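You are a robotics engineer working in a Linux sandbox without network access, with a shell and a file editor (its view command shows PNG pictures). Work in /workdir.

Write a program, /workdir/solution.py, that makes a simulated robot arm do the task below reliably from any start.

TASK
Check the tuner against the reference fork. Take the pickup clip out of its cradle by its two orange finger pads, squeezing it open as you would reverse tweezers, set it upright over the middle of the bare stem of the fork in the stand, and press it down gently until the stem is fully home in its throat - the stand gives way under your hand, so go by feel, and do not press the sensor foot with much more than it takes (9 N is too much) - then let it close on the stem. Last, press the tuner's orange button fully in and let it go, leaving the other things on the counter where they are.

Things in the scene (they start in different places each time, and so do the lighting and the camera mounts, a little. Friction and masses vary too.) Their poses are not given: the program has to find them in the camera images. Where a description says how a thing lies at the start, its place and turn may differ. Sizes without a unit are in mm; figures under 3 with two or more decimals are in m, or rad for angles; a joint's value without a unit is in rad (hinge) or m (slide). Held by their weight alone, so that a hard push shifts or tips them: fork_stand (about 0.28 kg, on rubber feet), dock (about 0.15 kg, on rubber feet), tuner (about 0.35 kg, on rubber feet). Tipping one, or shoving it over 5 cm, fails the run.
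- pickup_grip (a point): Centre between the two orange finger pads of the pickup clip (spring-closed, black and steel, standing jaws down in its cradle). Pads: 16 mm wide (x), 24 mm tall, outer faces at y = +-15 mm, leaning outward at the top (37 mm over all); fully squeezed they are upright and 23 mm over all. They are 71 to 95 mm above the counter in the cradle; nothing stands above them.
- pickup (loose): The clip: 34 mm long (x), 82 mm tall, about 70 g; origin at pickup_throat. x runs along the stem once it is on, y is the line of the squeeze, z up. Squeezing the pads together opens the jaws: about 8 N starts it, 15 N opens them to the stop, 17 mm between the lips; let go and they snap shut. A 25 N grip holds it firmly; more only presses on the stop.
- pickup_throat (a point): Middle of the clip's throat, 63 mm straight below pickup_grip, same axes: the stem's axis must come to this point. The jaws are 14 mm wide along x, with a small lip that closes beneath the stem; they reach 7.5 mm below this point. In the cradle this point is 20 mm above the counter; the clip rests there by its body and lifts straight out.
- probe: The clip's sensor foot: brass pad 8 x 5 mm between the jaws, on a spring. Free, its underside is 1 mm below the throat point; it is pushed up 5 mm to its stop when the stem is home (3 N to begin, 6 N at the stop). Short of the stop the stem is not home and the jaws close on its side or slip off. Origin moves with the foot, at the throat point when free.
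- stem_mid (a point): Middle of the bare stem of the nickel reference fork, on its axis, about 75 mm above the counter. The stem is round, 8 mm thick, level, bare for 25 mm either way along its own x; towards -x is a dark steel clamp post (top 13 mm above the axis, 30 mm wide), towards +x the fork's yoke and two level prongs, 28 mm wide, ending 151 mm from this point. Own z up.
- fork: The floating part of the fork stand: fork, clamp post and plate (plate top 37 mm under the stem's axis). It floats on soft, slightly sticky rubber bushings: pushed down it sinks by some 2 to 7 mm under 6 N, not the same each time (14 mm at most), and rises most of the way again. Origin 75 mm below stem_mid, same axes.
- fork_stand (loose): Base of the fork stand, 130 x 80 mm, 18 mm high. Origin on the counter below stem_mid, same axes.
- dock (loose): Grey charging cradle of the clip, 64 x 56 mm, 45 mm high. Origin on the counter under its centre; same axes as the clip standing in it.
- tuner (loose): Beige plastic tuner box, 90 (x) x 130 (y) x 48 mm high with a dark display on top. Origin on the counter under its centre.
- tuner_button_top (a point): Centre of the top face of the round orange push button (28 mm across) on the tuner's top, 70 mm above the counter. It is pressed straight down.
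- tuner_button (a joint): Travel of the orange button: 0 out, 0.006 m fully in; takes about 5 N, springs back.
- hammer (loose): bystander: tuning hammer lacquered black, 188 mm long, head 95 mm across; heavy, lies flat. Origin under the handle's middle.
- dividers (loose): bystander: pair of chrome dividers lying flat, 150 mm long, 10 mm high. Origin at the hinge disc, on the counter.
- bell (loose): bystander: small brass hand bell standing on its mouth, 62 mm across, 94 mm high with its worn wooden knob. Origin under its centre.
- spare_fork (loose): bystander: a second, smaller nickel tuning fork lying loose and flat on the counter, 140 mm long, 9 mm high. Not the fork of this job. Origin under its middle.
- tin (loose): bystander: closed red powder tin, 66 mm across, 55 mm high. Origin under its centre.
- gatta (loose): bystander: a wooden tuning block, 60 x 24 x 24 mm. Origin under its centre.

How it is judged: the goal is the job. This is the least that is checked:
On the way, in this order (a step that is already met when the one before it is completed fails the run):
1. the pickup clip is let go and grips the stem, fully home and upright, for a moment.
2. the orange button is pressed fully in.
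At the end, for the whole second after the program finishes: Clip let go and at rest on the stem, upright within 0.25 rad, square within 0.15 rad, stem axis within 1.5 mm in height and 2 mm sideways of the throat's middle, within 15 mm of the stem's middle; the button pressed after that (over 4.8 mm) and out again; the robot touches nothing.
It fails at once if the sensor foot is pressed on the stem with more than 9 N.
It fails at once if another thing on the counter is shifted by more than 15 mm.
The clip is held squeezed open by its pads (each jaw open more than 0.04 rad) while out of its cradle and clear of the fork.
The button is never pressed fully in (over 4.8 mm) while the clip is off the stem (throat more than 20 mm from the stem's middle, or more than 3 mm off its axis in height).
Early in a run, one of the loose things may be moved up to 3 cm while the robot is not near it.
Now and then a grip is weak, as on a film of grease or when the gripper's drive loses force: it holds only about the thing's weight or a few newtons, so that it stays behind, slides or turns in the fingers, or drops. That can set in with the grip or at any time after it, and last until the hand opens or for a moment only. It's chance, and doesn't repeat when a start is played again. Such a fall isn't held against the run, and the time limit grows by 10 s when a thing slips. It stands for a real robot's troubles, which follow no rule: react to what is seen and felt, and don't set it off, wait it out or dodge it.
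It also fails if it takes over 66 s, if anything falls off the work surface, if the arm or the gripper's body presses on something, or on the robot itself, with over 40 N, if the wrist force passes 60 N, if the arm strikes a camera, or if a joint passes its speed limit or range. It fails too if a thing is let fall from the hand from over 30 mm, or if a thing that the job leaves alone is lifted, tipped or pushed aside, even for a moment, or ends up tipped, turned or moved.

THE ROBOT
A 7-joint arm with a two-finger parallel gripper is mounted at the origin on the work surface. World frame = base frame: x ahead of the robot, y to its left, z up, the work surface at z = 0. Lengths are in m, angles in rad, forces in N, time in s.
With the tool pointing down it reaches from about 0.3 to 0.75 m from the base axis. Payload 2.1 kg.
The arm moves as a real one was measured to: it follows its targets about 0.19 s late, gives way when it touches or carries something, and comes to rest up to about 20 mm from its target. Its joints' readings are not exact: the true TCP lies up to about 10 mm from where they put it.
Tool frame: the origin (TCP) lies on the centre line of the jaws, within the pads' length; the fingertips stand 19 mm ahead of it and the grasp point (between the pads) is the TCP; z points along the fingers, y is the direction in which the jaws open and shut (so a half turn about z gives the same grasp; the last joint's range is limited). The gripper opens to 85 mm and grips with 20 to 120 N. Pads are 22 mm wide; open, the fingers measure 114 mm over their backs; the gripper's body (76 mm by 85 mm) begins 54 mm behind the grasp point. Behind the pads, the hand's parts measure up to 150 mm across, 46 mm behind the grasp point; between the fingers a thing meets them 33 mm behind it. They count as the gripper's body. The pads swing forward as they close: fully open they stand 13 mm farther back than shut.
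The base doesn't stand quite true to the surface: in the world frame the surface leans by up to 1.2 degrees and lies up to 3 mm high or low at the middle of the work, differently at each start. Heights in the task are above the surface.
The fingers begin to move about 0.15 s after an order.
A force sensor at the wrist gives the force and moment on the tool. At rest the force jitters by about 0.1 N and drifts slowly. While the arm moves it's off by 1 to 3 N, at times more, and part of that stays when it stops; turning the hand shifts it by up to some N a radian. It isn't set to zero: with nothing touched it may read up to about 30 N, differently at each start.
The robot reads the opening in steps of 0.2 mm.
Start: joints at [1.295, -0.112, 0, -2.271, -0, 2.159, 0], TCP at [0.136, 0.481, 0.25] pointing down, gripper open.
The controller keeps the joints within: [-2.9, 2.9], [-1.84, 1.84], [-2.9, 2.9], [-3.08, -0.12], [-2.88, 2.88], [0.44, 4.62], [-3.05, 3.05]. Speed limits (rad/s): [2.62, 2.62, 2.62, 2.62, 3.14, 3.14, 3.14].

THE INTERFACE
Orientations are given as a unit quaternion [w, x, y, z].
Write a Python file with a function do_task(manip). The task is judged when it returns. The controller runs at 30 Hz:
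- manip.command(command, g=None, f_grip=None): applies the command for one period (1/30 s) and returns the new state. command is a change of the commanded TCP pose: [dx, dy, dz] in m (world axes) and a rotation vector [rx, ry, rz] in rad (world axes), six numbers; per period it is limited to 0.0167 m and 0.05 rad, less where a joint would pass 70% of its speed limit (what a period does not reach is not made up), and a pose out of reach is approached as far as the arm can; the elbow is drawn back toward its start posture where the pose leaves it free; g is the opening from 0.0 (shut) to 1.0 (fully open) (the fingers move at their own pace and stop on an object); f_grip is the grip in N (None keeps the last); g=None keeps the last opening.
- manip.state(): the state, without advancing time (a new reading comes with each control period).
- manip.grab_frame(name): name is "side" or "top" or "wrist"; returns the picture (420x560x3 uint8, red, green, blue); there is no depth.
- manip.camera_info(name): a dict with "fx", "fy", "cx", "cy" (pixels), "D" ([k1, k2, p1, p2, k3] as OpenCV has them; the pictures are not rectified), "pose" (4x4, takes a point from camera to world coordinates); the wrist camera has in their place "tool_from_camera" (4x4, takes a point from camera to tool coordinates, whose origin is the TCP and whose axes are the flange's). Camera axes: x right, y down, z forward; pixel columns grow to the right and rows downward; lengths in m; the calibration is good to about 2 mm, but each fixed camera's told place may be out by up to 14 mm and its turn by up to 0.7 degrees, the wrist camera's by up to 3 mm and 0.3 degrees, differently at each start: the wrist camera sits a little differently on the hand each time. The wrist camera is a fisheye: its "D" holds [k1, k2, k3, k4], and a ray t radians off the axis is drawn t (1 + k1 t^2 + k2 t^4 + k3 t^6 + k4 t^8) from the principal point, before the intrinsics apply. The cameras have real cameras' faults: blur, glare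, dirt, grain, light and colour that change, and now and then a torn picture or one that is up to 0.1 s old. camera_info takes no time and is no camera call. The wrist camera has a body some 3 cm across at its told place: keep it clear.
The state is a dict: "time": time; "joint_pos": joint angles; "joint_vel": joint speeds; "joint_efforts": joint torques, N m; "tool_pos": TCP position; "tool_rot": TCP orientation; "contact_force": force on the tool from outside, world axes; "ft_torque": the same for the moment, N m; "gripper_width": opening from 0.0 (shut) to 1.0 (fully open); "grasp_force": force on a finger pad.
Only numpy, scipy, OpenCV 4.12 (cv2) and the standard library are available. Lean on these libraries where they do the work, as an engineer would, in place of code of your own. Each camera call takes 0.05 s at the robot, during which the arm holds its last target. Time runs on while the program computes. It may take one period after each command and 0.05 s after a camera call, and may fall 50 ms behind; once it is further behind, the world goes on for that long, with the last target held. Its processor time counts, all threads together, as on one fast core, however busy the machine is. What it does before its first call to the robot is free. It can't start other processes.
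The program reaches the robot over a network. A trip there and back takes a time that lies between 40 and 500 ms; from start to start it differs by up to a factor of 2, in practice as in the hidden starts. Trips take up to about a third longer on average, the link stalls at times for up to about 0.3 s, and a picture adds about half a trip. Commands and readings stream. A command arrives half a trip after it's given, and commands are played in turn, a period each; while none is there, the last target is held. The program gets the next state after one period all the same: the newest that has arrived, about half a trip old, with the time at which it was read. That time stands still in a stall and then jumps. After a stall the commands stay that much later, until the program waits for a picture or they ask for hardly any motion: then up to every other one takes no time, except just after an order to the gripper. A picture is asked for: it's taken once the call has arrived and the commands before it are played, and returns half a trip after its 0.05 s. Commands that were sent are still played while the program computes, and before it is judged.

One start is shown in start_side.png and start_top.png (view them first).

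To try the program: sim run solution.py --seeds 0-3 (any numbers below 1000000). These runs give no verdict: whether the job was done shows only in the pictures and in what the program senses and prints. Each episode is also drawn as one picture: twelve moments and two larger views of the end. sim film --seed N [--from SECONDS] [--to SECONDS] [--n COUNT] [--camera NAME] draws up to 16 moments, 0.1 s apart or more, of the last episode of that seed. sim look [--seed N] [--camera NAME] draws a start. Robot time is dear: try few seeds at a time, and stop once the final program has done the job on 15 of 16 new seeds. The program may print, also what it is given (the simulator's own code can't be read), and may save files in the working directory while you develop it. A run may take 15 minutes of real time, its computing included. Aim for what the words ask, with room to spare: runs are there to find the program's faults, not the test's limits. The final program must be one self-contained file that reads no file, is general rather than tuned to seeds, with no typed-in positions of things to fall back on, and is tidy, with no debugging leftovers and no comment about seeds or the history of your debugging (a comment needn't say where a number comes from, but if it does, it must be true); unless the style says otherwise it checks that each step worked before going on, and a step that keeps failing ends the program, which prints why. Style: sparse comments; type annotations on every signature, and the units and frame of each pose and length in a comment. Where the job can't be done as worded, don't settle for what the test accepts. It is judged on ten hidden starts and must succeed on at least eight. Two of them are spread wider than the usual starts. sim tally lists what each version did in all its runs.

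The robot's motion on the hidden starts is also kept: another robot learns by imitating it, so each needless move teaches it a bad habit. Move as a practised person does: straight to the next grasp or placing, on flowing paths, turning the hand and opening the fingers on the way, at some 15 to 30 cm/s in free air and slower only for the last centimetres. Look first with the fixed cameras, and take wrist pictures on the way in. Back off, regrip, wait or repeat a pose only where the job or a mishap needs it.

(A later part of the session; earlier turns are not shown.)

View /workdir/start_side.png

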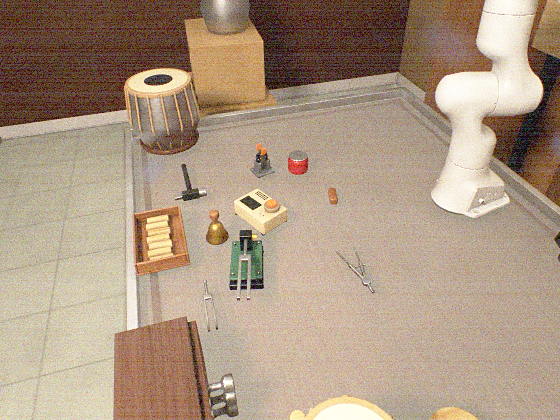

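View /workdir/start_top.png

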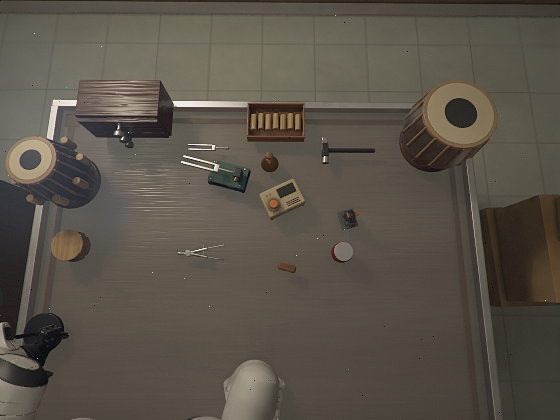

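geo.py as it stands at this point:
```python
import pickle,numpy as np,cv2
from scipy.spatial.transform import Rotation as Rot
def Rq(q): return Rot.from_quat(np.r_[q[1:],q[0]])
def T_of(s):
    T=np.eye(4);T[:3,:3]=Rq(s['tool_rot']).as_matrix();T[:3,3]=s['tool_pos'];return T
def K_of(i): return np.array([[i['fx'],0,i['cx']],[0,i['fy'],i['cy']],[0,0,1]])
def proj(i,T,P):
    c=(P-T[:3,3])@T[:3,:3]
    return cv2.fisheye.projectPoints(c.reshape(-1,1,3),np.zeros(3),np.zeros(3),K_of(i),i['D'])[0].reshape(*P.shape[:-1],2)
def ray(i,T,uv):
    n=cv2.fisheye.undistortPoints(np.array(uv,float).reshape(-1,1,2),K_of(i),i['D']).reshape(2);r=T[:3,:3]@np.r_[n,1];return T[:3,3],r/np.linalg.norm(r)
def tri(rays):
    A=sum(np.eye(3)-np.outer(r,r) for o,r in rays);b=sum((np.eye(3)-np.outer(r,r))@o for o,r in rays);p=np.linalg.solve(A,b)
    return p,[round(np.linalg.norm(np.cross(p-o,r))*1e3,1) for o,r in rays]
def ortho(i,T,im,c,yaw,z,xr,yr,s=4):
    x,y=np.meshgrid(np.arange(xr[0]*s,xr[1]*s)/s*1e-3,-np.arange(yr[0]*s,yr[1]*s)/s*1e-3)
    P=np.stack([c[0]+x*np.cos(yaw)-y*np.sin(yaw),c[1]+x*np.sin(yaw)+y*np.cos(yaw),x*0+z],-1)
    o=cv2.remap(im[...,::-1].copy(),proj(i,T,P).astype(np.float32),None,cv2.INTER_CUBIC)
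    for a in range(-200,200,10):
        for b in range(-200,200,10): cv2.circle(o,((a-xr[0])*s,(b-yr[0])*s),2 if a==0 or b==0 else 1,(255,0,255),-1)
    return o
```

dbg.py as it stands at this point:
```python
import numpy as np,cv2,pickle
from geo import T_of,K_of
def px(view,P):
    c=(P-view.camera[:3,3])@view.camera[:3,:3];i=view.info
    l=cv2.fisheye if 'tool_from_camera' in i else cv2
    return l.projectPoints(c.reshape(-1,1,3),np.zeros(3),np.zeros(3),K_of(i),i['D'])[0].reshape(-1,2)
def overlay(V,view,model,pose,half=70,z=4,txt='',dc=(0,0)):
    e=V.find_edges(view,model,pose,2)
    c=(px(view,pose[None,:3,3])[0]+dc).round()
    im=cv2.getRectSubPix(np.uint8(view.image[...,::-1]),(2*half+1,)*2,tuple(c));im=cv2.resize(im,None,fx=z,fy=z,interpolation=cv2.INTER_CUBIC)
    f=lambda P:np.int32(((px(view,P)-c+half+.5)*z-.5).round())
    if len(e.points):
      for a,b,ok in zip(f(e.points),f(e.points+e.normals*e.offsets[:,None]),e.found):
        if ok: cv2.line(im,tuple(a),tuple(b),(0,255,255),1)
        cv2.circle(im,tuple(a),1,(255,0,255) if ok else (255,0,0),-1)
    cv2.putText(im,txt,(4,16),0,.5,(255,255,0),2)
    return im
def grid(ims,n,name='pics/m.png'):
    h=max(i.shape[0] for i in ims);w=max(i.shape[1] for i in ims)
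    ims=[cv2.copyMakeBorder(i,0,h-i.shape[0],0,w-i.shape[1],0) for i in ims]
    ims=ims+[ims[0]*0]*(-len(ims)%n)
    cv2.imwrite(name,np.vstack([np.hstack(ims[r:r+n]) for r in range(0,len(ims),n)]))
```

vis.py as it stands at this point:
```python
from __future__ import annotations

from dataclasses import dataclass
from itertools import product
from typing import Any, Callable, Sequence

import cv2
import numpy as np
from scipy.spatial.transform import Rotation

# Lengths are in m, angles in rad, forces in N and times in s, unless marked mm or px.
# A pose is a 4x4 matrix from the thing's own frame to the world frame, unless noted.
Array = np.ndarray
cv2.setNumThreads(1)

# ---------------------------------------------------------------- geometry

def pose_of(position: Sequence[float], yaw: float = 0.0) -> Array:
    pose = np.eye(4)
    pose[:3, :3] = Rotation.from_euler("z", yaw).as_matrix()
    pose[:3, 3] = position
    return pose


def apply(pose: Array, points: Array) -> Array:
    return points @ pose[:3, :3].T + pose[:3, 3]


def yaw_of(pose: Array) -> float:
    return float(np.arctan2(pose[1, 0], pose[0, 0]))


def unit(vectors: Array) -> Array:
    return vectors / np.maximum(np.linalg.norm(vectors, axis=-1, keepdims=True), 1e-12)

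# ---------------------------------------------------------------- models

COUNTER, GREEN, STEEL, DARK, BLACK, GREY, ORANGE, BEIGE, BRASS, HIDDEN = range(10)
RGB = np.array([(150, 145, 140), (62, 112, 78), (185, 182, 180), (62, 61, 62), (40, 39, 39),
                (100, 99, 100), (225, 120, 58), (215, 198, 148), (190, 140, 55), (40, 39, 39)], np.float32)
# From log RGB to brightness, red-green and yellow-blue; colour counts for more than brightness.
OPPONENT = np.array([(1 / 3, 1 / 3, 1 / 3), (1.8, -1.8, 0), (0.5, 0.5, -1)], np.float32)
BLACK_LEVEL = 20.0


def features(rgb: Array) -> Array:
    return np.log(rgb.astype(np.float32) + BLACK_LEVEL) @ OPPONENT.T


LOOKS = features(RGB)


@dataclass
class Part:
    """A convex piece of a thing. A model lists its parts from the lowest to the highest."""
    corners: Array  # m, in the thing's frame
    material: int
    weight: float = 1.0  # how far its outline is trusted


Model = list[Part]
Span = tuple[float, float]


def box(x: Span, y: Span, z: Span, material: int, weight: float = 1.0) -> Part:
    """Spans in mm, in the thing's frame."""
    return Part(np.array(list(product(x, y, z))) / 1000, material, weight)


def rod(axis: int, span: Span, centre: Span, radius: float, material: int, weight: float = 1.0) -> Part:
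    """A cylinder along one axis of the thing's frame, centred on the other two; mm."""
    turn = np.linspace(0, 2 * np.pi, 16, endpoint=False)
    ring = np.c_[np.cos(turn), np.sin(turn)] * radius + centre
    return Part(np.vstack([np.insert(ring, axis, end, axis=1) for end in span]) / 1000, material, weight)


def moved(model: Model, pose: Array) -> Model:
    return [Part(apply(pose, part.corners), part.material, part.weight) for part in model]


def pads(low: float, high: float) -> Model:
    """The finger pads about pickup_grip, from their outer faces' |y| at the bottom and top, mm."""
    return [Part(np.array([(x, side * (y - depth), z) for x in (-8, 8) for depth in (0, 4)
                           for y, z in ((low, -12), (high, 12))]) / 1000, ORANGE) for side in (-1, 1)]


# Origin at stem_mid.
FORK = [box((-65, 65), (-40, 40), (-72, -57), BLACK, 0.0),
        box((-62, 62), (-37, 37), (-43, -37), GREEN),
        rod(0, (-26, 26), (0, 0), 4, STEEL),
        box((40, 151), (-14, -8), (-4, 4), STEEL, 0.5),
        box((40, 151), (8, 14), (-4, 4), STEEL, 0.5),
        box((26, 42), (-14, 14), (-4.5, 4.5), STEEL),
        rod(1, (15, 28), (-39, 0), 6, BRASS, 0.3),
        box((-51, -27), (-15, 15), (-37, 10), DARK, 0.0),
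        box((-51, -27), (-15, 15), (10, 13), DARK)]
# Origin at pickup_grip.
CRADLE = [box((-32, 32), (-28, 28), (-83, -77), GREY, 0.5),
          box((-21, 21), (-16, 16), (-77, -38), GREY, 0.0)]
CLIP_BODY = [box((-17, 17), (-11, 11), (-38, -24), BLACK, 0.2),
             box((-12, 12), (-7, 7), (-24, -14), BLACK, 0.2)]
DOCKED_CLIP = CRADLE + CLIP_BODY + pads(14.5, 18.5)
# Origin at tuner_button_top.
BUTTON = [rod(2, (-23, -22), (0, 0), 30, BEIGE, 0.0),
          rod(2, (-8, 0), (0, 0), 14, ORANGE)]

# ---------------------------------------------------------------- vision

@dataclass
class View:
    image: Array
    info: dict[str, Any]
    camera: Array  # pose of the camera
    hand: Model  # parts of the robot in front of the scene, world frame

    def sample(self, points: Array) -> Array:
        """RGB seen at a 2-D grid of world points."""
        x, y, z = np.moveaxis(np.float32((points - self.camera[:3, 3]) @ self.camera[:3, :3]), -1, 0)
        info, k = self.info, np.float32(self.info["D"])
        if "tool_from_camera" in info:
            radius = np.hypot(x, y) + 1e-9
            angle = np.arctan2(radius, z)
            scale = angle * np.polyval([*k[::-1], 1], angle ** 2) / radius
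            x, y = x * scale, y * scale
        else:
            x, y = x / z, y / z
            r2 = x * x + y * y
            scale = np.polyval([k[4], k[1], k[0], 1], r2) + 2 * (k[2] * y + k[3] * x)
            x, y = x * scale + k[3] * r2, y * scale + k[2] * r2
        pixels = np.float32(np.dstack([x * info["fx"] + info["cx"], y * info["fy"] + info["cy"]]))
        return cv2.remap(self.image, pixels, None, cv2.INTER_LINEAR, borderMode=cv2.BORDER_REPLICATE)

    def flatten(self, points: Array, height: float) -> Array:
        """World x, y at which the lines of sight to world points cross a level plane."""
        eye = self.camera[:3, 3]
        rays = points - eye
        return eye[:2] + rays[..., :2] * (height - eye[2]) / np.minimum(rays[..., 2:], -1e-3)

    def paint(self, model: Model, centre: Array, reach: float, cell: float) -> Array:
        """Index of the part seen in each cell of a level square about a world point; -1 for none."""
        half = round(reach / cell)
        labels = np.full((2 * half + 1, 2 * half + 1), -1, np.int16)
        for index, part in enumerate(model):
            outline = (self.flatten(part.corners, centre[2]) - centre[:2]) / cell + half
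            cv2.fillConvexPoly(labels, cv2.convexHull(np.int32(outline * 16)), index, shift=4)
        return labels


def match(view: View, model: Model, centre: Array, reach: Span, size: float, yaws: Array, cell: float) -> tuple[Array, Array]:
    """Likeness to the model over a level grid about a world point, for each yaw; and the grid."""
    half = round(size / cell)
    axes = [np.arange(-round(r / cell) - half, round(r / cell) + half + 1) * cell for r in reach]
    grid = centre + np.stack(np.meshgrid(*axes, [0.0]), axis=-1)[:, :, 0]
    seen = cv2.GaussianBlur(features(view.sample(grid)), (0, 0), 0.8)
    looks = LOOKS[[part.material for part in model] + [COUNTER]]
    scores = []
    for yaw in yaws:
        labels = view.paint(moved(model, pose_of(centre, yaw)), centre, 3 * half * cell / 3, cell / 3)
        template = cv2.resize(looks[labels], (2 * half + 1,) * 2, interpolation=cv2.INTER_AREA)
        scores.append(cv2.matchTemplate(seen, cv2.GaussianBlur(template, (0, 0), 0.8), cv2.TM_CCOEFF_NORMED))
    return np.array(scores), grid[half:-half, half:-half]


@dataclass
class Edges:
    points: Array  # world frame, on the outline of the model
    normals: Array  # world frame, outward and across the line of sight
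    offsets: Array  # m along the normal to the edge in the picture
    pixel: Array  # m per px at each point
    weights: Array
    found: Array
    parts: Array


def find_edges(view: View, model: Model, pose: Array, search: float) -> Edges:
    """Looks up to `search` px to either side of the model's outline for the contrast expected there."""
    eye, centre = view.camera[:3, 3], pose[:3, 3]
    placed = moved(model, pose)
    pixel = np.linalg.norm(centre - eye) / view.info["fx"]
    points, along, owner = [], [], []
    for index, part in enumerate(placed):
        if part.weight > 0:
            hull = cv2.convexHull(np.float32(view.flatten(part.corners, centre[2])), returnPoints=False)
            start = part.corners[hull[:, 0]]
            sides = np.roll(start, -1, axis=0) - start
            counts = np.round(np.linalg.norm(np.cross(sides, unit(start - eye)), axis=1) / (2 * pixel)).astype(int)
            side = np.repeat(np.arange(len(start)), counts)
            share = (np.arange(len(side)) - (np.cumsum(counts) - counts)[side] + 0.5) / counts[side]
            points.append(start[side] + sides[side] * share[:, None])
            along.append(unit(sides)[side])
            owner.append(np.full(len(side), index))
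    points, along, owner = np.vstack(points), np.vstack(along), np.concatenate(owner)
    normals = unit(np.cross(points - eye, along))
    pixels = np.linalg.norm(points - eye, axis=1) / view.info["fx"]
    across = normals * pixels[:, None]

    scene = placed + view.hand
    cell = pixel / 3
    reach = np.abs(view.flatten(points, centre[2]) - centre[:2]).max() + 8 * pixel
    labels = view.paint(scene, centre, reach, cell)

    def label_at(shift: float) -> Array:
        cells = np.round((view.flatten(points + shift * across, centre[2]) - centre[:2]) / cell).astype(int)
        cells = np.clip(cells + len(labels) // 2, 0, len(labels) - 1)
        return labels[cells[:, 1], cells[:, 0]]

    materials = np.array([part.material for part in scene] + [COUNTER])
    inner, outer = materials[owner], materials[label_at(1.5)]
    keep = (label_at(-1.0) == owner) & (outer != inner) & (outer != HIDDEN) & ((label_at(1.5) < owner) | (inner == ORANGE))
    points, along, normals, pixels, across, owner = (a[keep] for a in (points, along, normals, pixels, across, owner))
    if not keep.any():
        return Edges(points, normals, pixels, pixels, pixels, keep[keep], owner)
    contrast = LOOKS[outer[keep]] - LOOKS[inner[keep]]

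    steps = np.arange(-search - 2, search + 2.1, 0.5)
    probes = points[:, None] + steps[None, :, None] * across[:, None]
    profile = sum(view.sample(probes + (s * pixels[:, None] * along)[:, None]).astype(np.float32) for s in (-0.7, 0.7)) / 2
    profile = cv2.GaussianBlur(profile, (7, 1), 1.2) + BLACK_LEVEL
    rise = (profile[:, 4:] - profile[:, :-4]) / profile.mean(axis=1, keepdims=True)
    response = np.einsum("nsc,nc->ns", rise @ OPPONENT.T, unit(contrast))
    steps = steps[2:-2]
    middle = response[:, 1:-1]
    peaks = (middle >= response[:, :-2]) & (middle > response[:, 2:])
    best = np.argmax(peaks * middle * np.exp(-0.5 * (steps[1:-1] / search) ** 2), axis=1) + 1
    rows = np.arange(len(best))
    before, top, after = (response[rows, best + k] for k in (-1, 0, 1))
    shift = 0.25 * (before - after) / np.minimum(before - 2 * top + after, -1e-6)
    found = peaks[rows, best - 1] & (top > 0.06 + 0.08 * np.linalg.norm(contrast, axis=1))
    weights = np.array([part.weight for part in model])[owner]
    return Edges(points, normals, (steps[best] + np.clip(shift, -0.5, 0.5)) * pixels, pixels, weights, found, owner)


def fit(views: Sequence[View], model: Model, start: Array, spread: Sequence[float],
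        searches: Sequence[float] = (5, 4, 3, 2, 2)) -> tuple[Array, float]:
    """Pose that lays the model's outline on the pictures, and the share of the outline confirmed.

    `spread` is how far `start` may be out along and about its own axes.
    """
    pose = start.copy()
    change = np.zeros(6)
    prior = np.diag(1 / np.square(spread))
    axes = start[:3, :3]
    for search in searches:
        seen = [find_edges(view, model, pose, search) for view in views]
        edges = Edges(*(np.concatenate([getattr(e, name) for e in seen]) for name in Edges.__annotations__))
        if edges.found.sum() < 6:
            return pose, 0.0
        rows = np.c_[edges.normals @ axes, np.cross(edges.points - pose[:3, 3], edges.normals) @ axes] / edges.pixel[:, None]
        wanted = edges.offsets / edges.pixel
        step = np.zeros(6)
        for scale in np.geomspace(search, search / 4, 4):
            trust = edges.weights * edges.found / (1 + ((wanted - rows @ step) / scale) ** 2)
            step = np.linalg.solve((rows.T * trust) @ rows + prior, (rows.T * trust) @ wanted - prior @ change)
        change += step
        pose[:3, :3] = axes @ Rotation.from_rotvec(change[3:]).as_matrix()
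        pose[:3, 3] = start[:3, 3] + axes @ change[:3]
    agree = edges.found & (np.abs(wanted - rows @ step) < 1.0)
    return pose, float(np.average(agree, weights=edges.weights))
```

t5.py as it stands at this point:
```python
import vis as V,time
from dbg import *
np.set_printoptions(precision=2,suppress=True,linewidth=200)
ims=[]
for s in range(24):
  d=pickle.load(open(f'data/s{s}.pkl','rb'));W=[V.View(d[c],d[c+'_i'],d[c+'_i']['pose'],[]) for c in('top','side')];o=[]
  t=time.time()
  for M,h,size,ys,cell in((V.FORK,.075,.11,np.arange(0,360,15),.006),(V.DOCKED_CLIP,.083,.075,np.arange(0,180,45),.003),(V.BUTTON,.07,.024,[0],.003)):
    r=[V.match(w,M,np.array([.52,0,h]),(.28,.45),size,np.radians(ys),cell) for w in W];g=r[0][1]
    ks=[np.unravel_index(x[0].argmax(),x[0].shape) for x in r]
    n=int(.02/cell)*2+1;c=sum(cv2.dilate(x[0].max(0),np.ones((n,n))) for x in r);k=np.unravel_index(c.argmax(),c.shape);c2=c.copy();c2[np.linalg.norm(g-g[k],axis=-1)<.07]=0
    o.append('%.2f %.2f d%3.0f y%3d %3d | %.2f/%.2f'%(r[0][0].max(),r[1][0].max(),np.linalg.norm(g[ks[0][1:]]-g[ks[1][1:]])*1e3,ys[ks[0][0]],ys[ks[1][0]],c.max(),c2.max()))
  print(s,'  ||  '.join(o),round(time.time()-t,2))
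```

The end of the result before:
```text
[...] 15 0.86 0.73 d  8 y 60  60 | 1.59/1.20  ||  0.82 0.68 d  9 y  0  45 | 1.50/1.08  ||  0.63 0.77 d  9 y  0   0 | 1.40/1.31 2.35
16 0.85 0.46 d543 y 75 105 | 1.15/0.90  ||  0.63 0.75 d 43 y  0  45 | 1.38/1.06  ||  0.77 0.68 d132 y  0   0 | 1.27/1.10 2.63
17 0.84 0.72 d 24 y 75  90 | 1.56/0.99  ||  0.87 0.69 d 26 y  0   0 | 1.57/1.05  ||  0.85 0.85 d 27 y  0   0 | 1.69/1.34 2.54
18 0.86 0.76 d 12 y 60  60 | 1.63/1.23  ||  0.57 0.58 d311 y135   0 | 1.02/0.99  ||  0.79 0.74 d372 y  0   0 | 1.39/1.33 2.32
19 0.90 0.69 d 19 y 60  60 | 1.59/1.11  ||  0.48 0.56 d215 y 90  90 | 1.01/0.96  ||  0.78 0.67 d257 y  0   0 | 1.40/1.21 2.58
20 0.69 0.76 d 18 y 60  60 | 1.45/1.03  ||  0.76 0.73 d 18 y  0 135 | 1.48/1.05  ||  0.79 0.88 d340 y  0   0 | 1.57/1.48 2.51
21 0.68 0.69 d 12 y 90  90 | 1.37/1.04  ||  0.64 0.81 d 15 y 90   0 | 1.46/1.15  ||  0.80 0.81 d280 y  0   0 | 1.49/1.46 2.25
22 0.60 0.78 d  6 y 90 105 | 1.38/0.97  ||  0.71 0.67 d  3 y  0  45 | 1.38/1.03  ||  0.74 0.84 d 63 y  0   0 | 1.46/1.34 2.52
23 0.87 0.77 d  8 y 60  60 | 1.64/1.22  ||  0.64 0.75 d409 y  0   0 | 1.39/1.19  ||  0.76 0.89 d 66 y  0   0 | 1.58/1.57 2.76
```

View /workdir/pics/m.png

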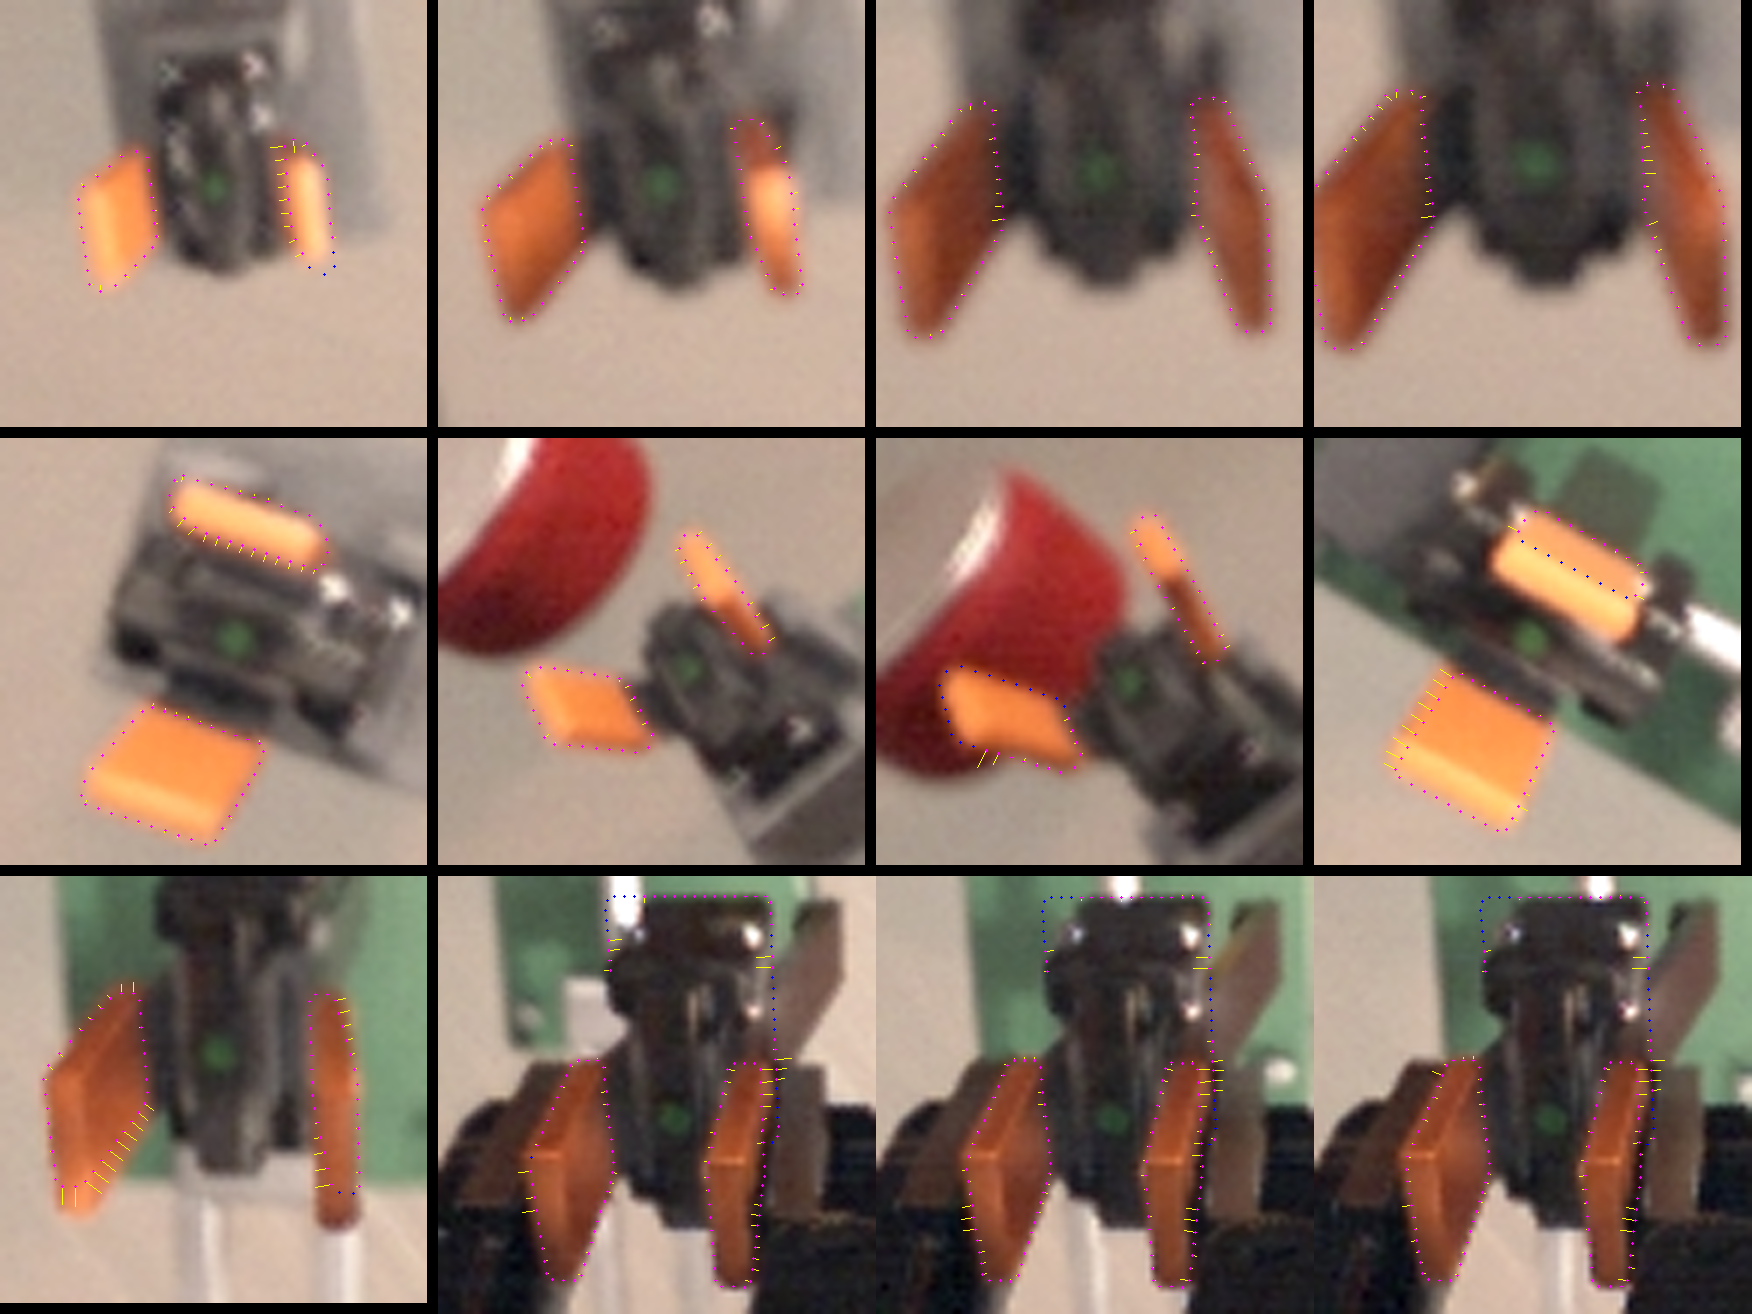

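```bash
cd /workdir; cat > t6.py <<'E'
from geo import *
d=pickle.load(open('data/ex1.pkl','rb'));i=d['info']
fr={f[0]:(f[1],T_of(f[3])@i['tool_from_camera']) for f in d['fr']}
cv2.imwrite('pics/m.png',np.hstack([ortho(i,fr['t1'][1],fr['t1'][0],(.658,-.145),np.radians(-42),z,(-50,80),(-50,110),5) for z in (.078,.056)]))
E
python3 t6.py
```

View /workdir/pics/m.png

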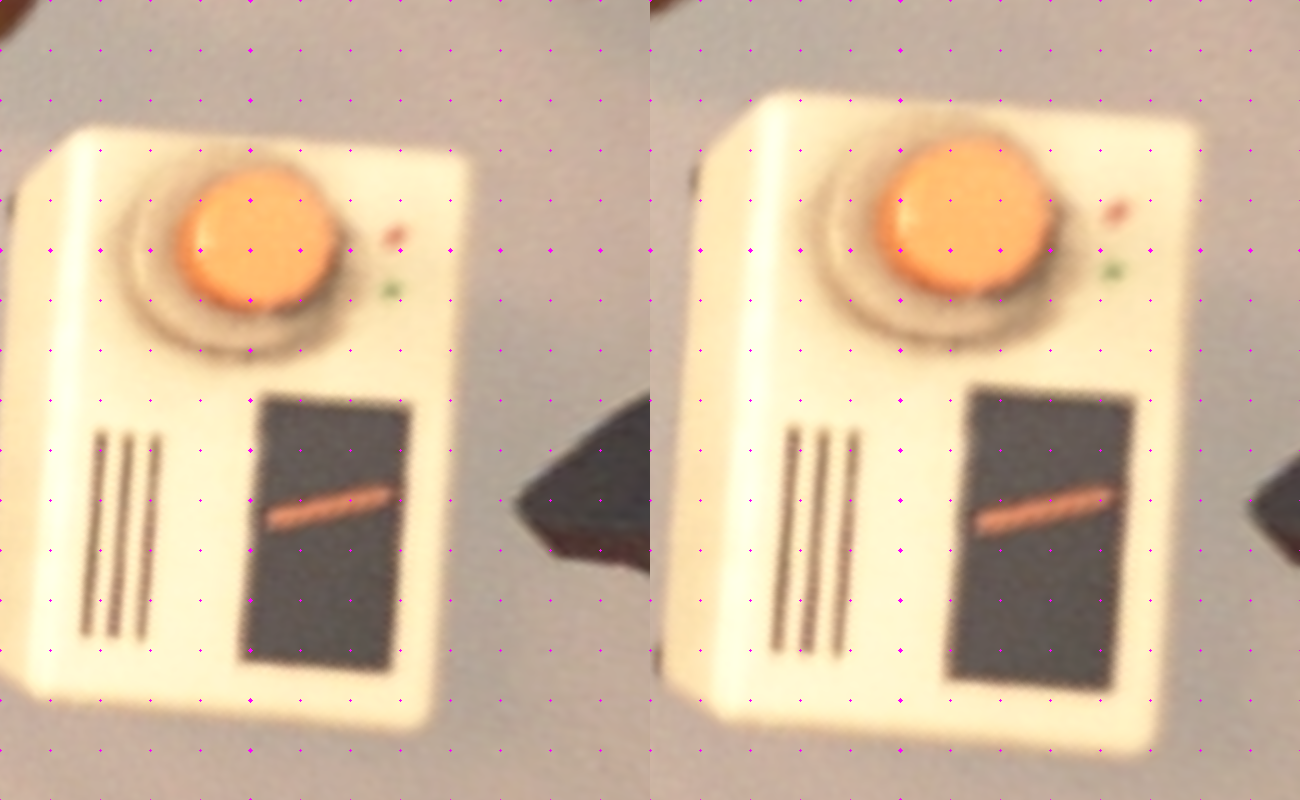

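```bash
cd /workdir; python3 - <<'E'
s=open('vis.py').read()
head='''"""Clips the pickup on the reference fork's stem, then presses the tuner's button."""
from __future__ import annotations

from collections import deque
from dataclasses import dataclass
from itertools import product
from typing import Any, Callable, Sequence

import cv2
import numpy as np
from scipy import fft
from scipy.interpolate import BPoly
from scipy.spatial.transform import Rotation
'''
s=head+s[s.index('\n# Lengths are in m'):]
a=s.index('def pads(');b=s.index('# ---------------------------------------------------------------- vision')
s=s[:a]+'''def pads(low: float, high: float) -> Model:
    """The finger pads about pickup_grip, from their outer faces' |y| at the bottom and the top, mm."""
    return [Part(np.array([(x, side * (y - depth), z) for x in (-7.8, 7.8) for depth in (0, 3.6)
                           for y, z in ((low, -11.8), (high, 11.8))]) / 1000, ORANGE) for side in (-1, 1)]


def hand(width: float) -> Model:
    """What the gripper hides from the wrist camera at an opening in m; tool frame."""
    half = width * 500
    tips = 20 - 13 * (max(half, 0) / 42.5) ** 2.5
    parts = [box((8, 150), (-half, half), (-35, -33), HIDDEN)]
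    for side in (-1, 1):
        parts += [box((-12, 12), (side * (half - 1), side * (half + 18)), (-20, tips), HIDDEN),
                  box((-14, 150), (side * half, side * 150), (-22, -20), HIDDEN)]
    return parts


# Origin at stem_mid.
FORK = [box((-65, 65), (-40, 40), (-72, -57), BLACK, 0.0),
        box((-62.5, 62.5), (-37.5, 37.5), (-41, -37), GREEN, 0.5),
        rod(0, (-27, 28), (0, 0), 3.7, DULL),
        box((41, 151), (-14, -8.5), (-4, 4), STEEL, 0.2),
        box((41, 151), (8.5, 14), (-4, 4), STEEL, 0.2),
        box((27.5, 42), (-13.7, 13.7), (-4.5, 4.5), STEEL, 0.5),
        rod(1, (15, 27), (-38, 0), 6.5, BRASS, 0.3),
        box((-49.5, -26.5), (-15, 15), (-37, 10), DARK, 0.0),
        box((-49.5, -26.5), (-15, 15), (10, 13), DARK)]
# Origin at pickup_grip.
CRADLE = [box((-32, 32), (-28, 28), (-83, -77), GREY, 0.0),
          box((-22, 22), (-16, 16), (-77, -38), DARK, 0.0)]
CLIP_BODY = [box((-7, 7), (-11, 11), (-70, -38), DARK, 0.0),
             box((-17, 17), (-12, 12), (-39, -28), BLACK, 0.0),
             box((-15, 15), (-8, 8), (-28, -14), BLACK, 0.0)]
FREE_CLIP = CLIP_BODY + pads(14.3, 18.5)
DOCKED_CLIP = CRADLE + FREE_CLIP
HELD_CLIP = CLIP_BODY + pads(11.5, 11.5)
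CLIP_SHADOW = [box((-22, 20), (-15, 15), (-42, 12), HIDDEN), box((-11, 10), (-17, 17), (-72, -40), HIDDEN)]
THROAT = np.array([0, 0, -0.063])
# Origin at tuner_button_top.
TUNER = [box((-33, 57), (-100, 30), (-66, -22), BEIGE, 0.3),
         box((13, 45), (-88, -30), (-22, -21.5), DARK, 0.3),
         rod(2, (-22, -11), (0, 0), 21, TAN, 0.0),
         rod(2, (-9, 0), (0, 0), 14, ORANGE)]

'''+s[b:]
a=s.index('COUNTER, GREEN');b=s.index('# From log RGB')
s=s[:a]+'''COUNTER, GREEN, STEEL, DULL, DARK, BLACK, GREY, ORANGE, BEIGE, TAN, BRASS, HIDDEN = range(12)
RGB = np.array([(150, 145, 140), (62, 112, 78), (185, 182, 180), (95, 92, 90), (62, 61, 62), (40, 39, 39),
                (100, 99, 100), (225, 120, 58), (215, 198, 148), (175, 155, 115), (190, 140, 55), (0, 0, 0)])
'''+s[b:]
a=s.index('def match(');b=s.index('@dataclass\nclass Edges')
s=s[:a]+'''def match(view: View, model: Model, centre: Array, reach: Span, yaws: Array, cell: float) -> tuple[Array, Array]:
    """Correlation with the model for each yaw over a level grid about a world point, and that grid."""
    placed = [moved(model, pose_of(centre, yaw)) for yaw in yaws]
    corners = np.vstack([part.corners for parts in placed for part in parts])
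    half = int(np.abs(view.flatten(corners, centre[2]) - centre[:2]).max() / cell) + 4
    spans = [round(r / cell) + half for r in reach]
    grid = centre + np.stack(np.meshgrid(*(np.arange(-n, n + 1) * cell for n in spans), [0.0]), axis=-1)[:, :, 0]
    seen = features(view.sample(grid))
    if view.hand:
        hidden = view.paint(view.hand, centre, max(spans) * cell, cell) >= 0
        hidden = hidden[max(spans) - spans[1]:, max(spans) - spans[0]:][:len(seen), :seen.shape[1]]
        seen[hidden] = np.median(seen[::4, ::4], axis=(0, 1))
    seen = cv2.GaussianBlur(seen, (0, 0), 0.7)
    seen = np.moveaxis(seen - seen.mean(axis=(0, 1)), 2, 0)
    size = [fft.next_fast_len(n, real=True) for n in seen.shape[1:]]
    spectra = fft.rfft2(np.concatenate([seen, (seen ** 2).sum(axis=0, keepdims=True)]), size)
    grid = grid[half:-half, half:-half]
    looks = LOOKS[[part.material for part in model] + [COUNTER]]
    scores = []
    for parts in placed:
        labels = view.paint(parts, centre, half * cell, cell / 2)
        template = cv2.GaussianBlur(np.take(looks, labels, axis=0), (0, 0), 1.6)[::2, ::2]
        mask = cv2.dilate(np.float32(labels[::2, ::2] >= 0), np.ones((7, 7), np.uint8))
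        count = mask.sum()
        template = (np.moveaxis(template, 2, 0) - np.float32(cv2.mean(template, np.uint8(mask))[:3])[:, None, None]) * mask
        kernels = np.conj(fft.rfft2(np.concatenate([template, mask[None]]), size))
        products = np.concatenate([(spectra[:3] * kernels[:3]).sum(axis=0, keepdims=True), spectra * kernels[3]])
        sums = fft.irfft2(products, size)[:, :len(grid), :grid.shape[1]]
        variance = sums[4] - (sums[1:4] ** 2).sum(axis=0) / count
        scores.append(sums[0] / np.sqrt((template ** 2).sum() * (np.maximum(variance, 0) + 0.02 * count)))
    return np.array(scores), grid


def best_match(view: View, model: Model, centre: Array, reach: float, yaws: Array, cell: float) -> tuple[Array, float]:
    """The upright pose near a world point that is most like the picture, and its correlation."""
    scores, grid = match(view, model, centre, (reach, reach), yaws, cell)
    turn, row, column = np.unravel_index(scores.argmax(), scores.shape)
    return pose_of(grid[row, column], yaws[turn]), float(scores.max())


def survey(views: Sequence[View], model: Model, height: float, yaws: Array, cell: float,
           taken: Sequence[Array] = ()) -> tuple[Array, float]:
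    """Pose of a thing anywhere within reach, from the fixed cameras, away from the `taken` world points."""
    slack = np.ones((2 * round(0.02 / cell) + 1,) * 2, np.uint8)  # the cameras disagree by a few cm
    total = 0.0
    for view in views:
        scores, grid = match(view, model, np.array([0.52, 0, height]), (0.29, 0.5), yaws[::2], cell)
        total = total + cv2.blur(cv2.dilate(scores.max(axis=0), slack), slack.shape)
    for point in taken:
        total[np.linalg.norm(grid[..., :2] - point[:2], axis=-1) < 0.06] = 0
    best, best_score = np.eye(4), -np.inf
    highest = total.max()
    for _ in range(3):
        if total.max() < 0.8 * highest:
            break
        centre = grid[np.unravel_index(total.argmax(), total.shape)]
        total[np.linalg.norm(grid - centre, axis=-1) < 0.07] = 0
        found = [match(view, model, centre, (0.035, 0.035), yaws, 0.7 * cell) for view in views]
        peaks = np.maximum([scores.max(axis=(1, 2)) for scores, _ in found], 0.01)
        turn = peaks.sum(axis=0).argmax()
        if peaks[:, turn].mean() > best_score:
            places = [cells.reshape(-1, 3)[scores[turn].argmax()] for scores, cells in found]
            best = pose_of(np.average(places, axis=0, weights=peaks[:, turn] ** 3), yaws[turn])
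            best_score = float(peaks[:, turn].mean())
    return best, best_score


'''+s[b:]
open('vis2.py','w').write(s)
E
cat > t5.py <<'E'
import vis2 as V,time
from dbg import *
np.set_printoptions(precision=2,suppress=True,linewidth=200)
ims=[]
for s in range(24):
  d=pickle.load(open(f'data/s{s}.pkl','rb'));W=[V.View(cv2.medianBlur(d[c],1),d[c+'_i'],d[c+'_i']['pose'],[]) for c in('top','side')];o=[];taken=[]
  im=d['top'][...,::-1].copy();im=cv2.resize(im,None,fx=1.2,fy=1.2)
  for M,h,ys,cell in((V.FORK,.075,np.arange(0,360,15),.008),(V.TUNER,.07,np.arange(0,360,15),.008),(V.DOCKED_CLIP,.083,np.arange(0,180,15),.005)):
    t=time.time();p,q=V.survey(W,M,h,np.radians(ys),cell,taken);taken.append(p[:3,3])
    o.append('%s y%4.0f q%.2f t%.2f'%(p[:2,3],np.degrees(V.yaw_of(p)),q,time.time()-t))
    a=np.int32(px(W[0],V.apply(p,np.array([[0,0,0],[.06,0,0]])))*1.2);cv2.line(im,tuple(a[0]),tuple(a[1]),(255,0,255),1);cv2.circle(im,tuple(a[0]),3,(0,255,255),1)
  print(s,' | '.join(o));ims.append(im[140:330,170:490])
grid(ims,5)
E
python3 t5.py
```

View /workdir/pics/m.png

```text
0 [0.53 0.17] y  60 q0.72 t0.28 | [ 0.66 -0.13] y -45 q0.67 t0.24 | [ 0.45 -0.22] y  30 q0.68 t0.32
1 [0.5  0.07] y 120 q0.79 t0.27 | [ 0.57 -0.17] y  15 q0.67 t0.27 | [ 0.45 -0.27] y   0 q0.82 t0.25
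2 [0.48 0.09] y  90 q0.74 t0.30 | [ 0.53 -0.16] y  15 q0.71 t0.24 | [ 0.52 -0.37] y 150 q0.79 t0.24
3 [0.54 0.21] y  60 q0.71 t0.27 | [0.54 0.02] y  15 q0.68 t0.23 | [ 0.44 -0.41] y 150 q0.81 t0.24
4 [0.65 0.13] y  75 q0.75 t0.26 | [ 0.43 -0.2 ] y   0 q0.60 t0.26 | [ 0.59 -0.17] y   0 q0.77 t0.23
5 [0.5  0.09] y  60 q0.71 t0.27 | [ 0.58 -0.04] y -15 q0.59 t0.25 | [ 0.57 -0.33] y   0 q0.78 t0.21
6 [0.58 0.18] y  75 q0.69 t0.28 | [ 0.48 -0.33] y   0 q0.52 t0.26 | [ 0.56 -0.24] y 165 q0.77 t0.19
7 [0.61 0.05] y  75 q0.70 t0.26 | [ 0.45 -0.08] y -30 q0.66 t0.26 | [ 0.56 -0.24] y  15 q0.81 t0.23
8 [0.5  0.19] y 105 q0.73 t0.26 | [ 0.5  -0.29] y   0 q0.46 t0.23 | [ 0.56 -0.21] y 165 q0.71 t0.31
9 [0.56 0.15] y 105 q0.77 t0.28 | [ 0.57 -0.24] y   0 q0.59 t0.25 | [ 0.59 -0.14] y   0 q0.75 t0.19
10 [0.69 0.16] y  75 q0.65 t0.27 | [ 0.46 -0.05] y  15 q0.64 t0.22 | [ 0.5  -0.26] y   0 q0.81 t0.19
11 [0.59 0.  ] y  60 q0.75 t0.24 | [ 0.63 -0.27] y   0 q0.45 t0.36 | [0.44 0.01] y 165 q0.59 t0.28
12 [0.65 0.07] y  75 q0.79 t0.26 | [ 0.46 -0.13] y  15 q0.67 t0.20 | [ 0.67 -0.19] y   0 q0.80 t0.23
13 [0.65 0.12] y  60 q0.57 t0.27 | [ 0.57 -0.06] y  30 q0.42 t0.38 | [ 0.62 -0.3 ] y 165 q0.80 t0.31
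14 [0.69 0.08] y 120 q0.62 t0.23 | [ 0.47 -0.39] y -15 q0.47 t0.37 | [ 0.6  -0.08] y  45 q0.78 t0.21
15 [0.68 0.17] y  60 q0.74 t0.25 | [ 0.7  -0.01] y -30 q0.34 t0.52 | [ 0.53 -0.03] y  15 q0.67 t0.34
16 [0.65 0.13] y  75 q0.49 t0.44 | [ 0.58 -0.13] y  15 q0.37 t0.39 | [ 0.48 -0.43] y  30 q0.76 t0.28
17 [0.61 0.07] y  75 q0.72 t0.20 | [ 0.53 -0.23] y   0 q0.68 t0.20 | [ 0.53 -0.13] y  15 q0.81 t0.20
18 [0.53 0.08] y  60 q0.75 t0.27 | [ 0.58 -0.34] y   0 q0.56 t0.23 | [ 0.48 -0.23] y 150 q0.66 t0.34
19 [0.49 0.22] y  60 q0.70 t0.26 | [ 0.53 -0.25] y -15 q0.41 t0.25 | [ 0.44 -0.21] y   0 q0.74 t0.30
20 [0.62 0.09] y  60 q0.68 t0.24 | [ 0.46 -0.4 ] y -30 q0.67 t0.24 | [ 0.58 -0.21] y 165 q0.76 t0.26
21 [0.48 0.09] y  90 q0.70 t0.23 | [ 0.64 -0.28] y -15 q0.60 t0.20 | [ 0.49 -0.28] y   0 q0.78 t0.24
22 [0.61 0.18] y 105 q0.62 t0.26 | [ 0.48 -0.27] y -15 q0.66 t0.28 | [ 0.53 -0.17] y  30 q0.79 t0.24
23 [0.55 0.19] y  60 q0.74 t0.25 | [ 0.49 -0.11] y  15 q0.56 t0.34 | [ 0.52 -0.44] y 150 q0.79 t0.27
```

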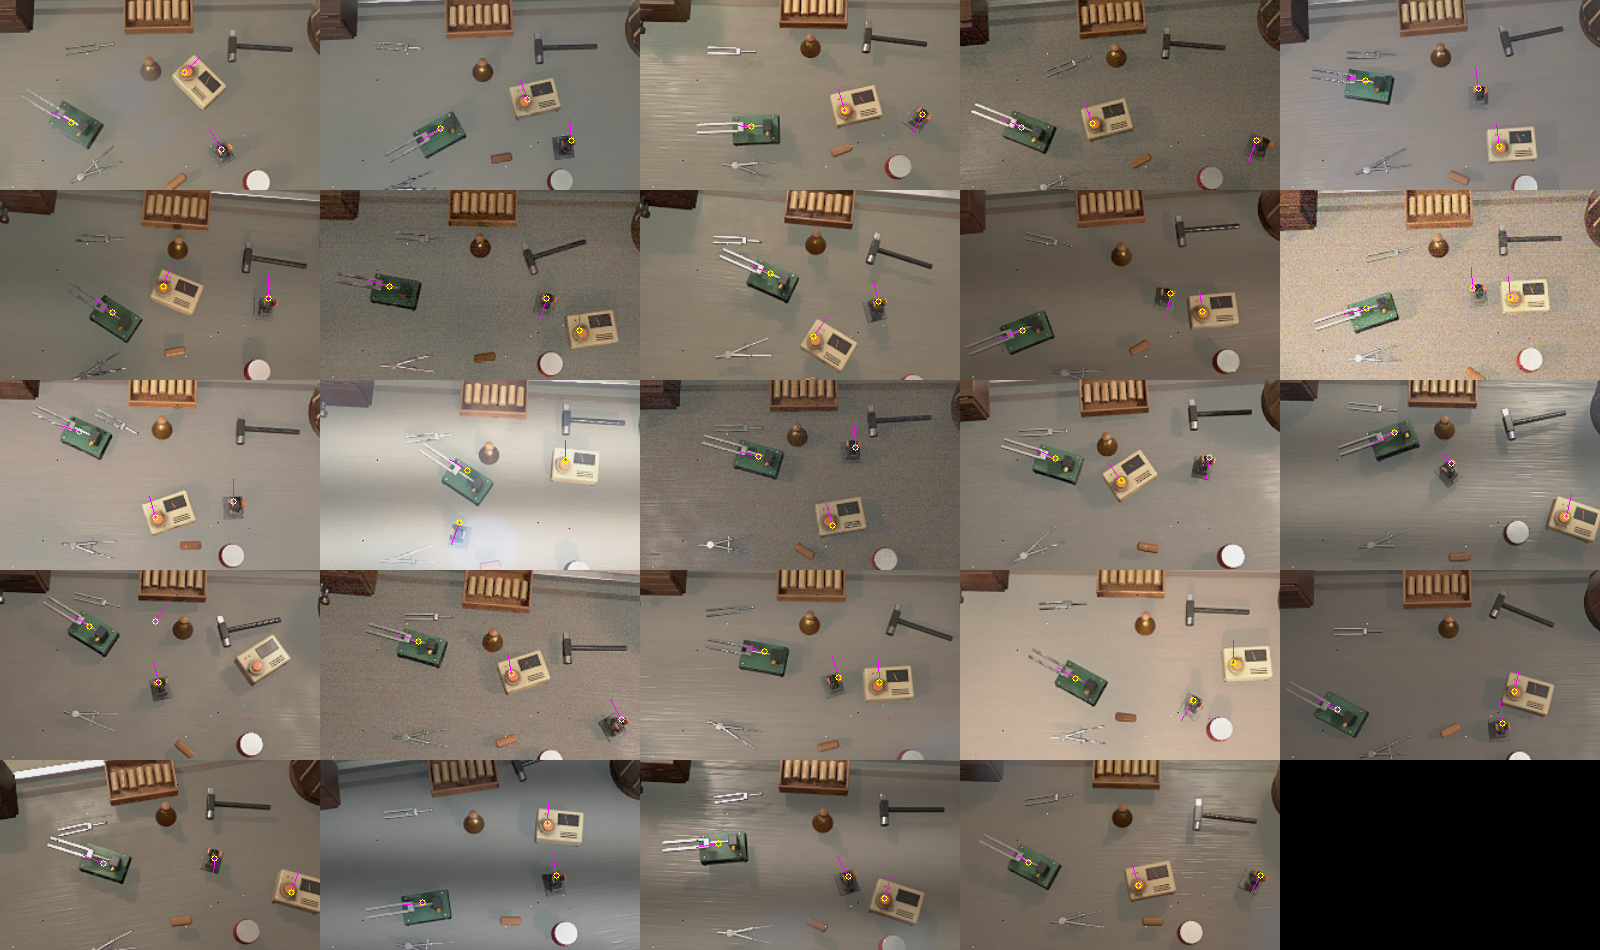

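```bash
cd /workdir; cat > t7.py <<'E'
import vis2 as V,time,sys
from dbg import *
np.set_printoptions(precision=2,suppress=True,linewidth=200)
D=[pickle.load(open(f'data/s{s}.pkl','rb')) for s in range(24)]
WS=[[V.View(d[c],d[c+'_i'],d[c+'_i']['pose'],[]) for c in('top','side')] for d in D]
TH=((V.FORK,.075,np.arange(0,360,15),.008),(V.TUNER,.07,np.arange(0,360,15),.008),(V.DOCKED_CLIP,.083,np.arange(0,180,15),.005))
GT=[[V.survey(W,M,h,np.radians(ys),cell)[0] for M,h,ys,cell in TH] for W in WS]
GT[15][1]=V.pose_of((.6,-.26,.07),.5)
pickle.dump(GT,open('data/gt.pkl','wb'))
for ti,(M,h,ys,cell) in enumerate(TH):
  for ci in(0,1):
    acc={}
    for W,g in zip(WS,GT):
        p,q=V.best_match(W[ci],M,g[ti][:3,3],.03,V.yaw_of(g[ti])+np.radians(np.arange(-12,13,4)),.002)
        lab=W[ci].paint(V.moved(M,p),p[:3,3],.16,.002);n=np.arange(-80,81)*.002
        im=V.features(W[ci].sample(p[:3,3]+np.stack(np.meshgrid(n,n,[0.]),-1)[:,:,0]));bg=np.median(im[lab<0],0)
        for k in range(len(M)):
            if (lab==k).sum()>5: acc.setdefault(k,[]).append(np.median(im[lab==k],0)-bg)
    for k in acc: print(ti,ci,k,np.median(acc[k],0),np.std(acc[k],0),'model',V.LOOKS[M[k].material]-V.LOOKS[0])
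E
python3 t7.py
```

```text
0 0 0 [-0.72 -0.06 -0.03] [0.19 0.03 0.03] model [-1.02 -0.02 -0.04]
0 0 1 [-0.25 -0.43 -0.03] [0.11 0.08 0.02] model [-0.48 -0.91  0.01]
0 0 2 [-0.06 -0.11 -0.05] [0.15 0.05 0.02] model [-0.38 -0.01 -0.01]
0 0 3 [ 0.09 -0.04 -0.04] [0.18 0.04 0.03] model [ 0.2  -0.03 -0.03]
0 0 4 [ 0.1  -0.03 -0.04] [0.18 0.04 0.03] model [ 0.2  -0.03 -0.03]
0 0 5 [ 0.18 -0.07 -0.05] [0.18 0.05 0.03] model [ 0.2  -0.03 -0.03]
0 0 6 [-0.35  0.02  0.21] [0.14 0.17 0.12] model [-0.19  0.44  0.85]
0 0 7 [-0.66 -0.27  0.01] [0.18 0.15 0.09] model [-0.7  -0.03 -0.05]
0 0 8 [-0.4  -0.07 -0.08] [0.19 0.03 0.03] model [-0.7  -0.03 -0.05]
0 1 0 [-0.82 -0.03 -0.08] [0.24 0.08 0.08] model [-1.02 -0.02 -0.04]
0 1 1 [-0.26 -0.42 -0.03] [0.15 0.12 0.03] model [-0.48 -0.91  0.01]
0 1 2 [-0.14 -0.04 -0.04] [0.14 0.05 0.03] model [-0.38 -0.01 -0.01]
0 1 3 [ 0.   -0.04 -0.04] [0.19 0.05 0.02] model [ 0.2  -0.03 -0.03]
0 1 4 [ 0.03 -0.04 -0.05] [0.19 0.05 0.02] model [ 0.2  -0.03 -0.03]
0 1 5 [ 0.08 -0.04 -0.05] [0.2  0.05 0.02] model [ 0.2  -0.03 -0.03]
0 1 6 [-0.13  0.18  0.3 ] [0.09 0.07 0.08] model [-0.19  0.44  0.85]
0 1 7 [-0.93 -0.22 -0.07] [0.19 0.08 0.08] model [-0.7  -0.03 -0.05]
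0 1 8 [-0.48 -0.04 -0.06] [0.26 0.04 0.03] model [-0.7  -0.03 -0.05]
1 0 0 [0.22 0.1  0.15] [0.07 0.06 0.04] model [0.22 0.08 0.25]
1 0 1 [-0.49  0.04  0.01] [0.15 0.06 0.04] model [-0.7  -0.03 -0.05]
1 0 2 [-0.05  0.16  0.19] [0.09 0.03 0.03] model [0.01 0.14 0.27]
1 0 3 [0.06 0.64 0.45] [0.08 0.14 0.07] model [-0.17  0.95  0.82]
1 1 0 [0.05 0.08 0.14] [0.08 0.05 0.04] model [0.22 0.08 0.25]
1 1 1 [-0.56  0.06  0.  ] [0.18 0.06 0.04] model [-0.7  -0.03 -0.05]
1 1 2 [-0.11  0.17  0.19] [0.11 0.06 0.05] model [0.01 0.14 0.27]
1 1 3 [-0.01  0.51  0.44] [0.05 0.21 0.12] model [-0.17  0.95  0.82]
2 0 0 [-0.14 -0.04 -0.04] [0.09 0.03 0.02] model [-0.32 -0.04 -0.05]
2 0 1 [-0.32 -0.03 -0.05] [0.18 0.04 0.03] model [-0.7  -0.03 -0.05]
2 0 2 [-0.61 -0.01 -0.05] [0.19 0.04 0.04] model [-0.7  -0.03 -0.05]
2 0 3 [-0.5  -0.01 -0.04] [0.16 0.06 0.04] model [-1.02 -0.02 -0.04]
2 0 4 [-0.61 -0.02 -0.03] [0.13 0.06 0.06] model [-1.02 -0.02 -0.04]
2 0 5 [-0.16  0.49  0.27] [0.14 0.1  0.07] model [-0.17  0.95  0.82]
2 0 6 [-0.18  0.47  0.23] [0.14 0.11 0.09] model [-0.17  0.95  0.82]
2 1 0 [-0.2  -0.   -0.03] [0.14 0.03 0.03] model [-0.32 -0.04 -0.05]
2 1 1 [-0.44  0.01 -0.04] [0.24 0.05 0.04] model [-0.7  -0.03 -0.05]
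2 1 2 [-0.7   0.06 -0.03] [0.17 0.08 0.06] model [-0.7  -0.03 -0.05]
2 1 3 [-0.7   0.09 -0.01] [0.16 0.09 0.06] model [-1.02 -0.02 -0.04]
2 1 4 [-0.7   0.08 -0.02] [0.18 0.09 0.05] model [-1.02 -0.02 -0.04]
2 1 5 [-0.36  0.62  0.39] [0.27 0.16 0.14] model [-0.17  0.95  0.82]
2 1 6 [-0.32  0.68  0.38] [0.27 0.14 0.12] model [-0.17  0.95  0.82]
```

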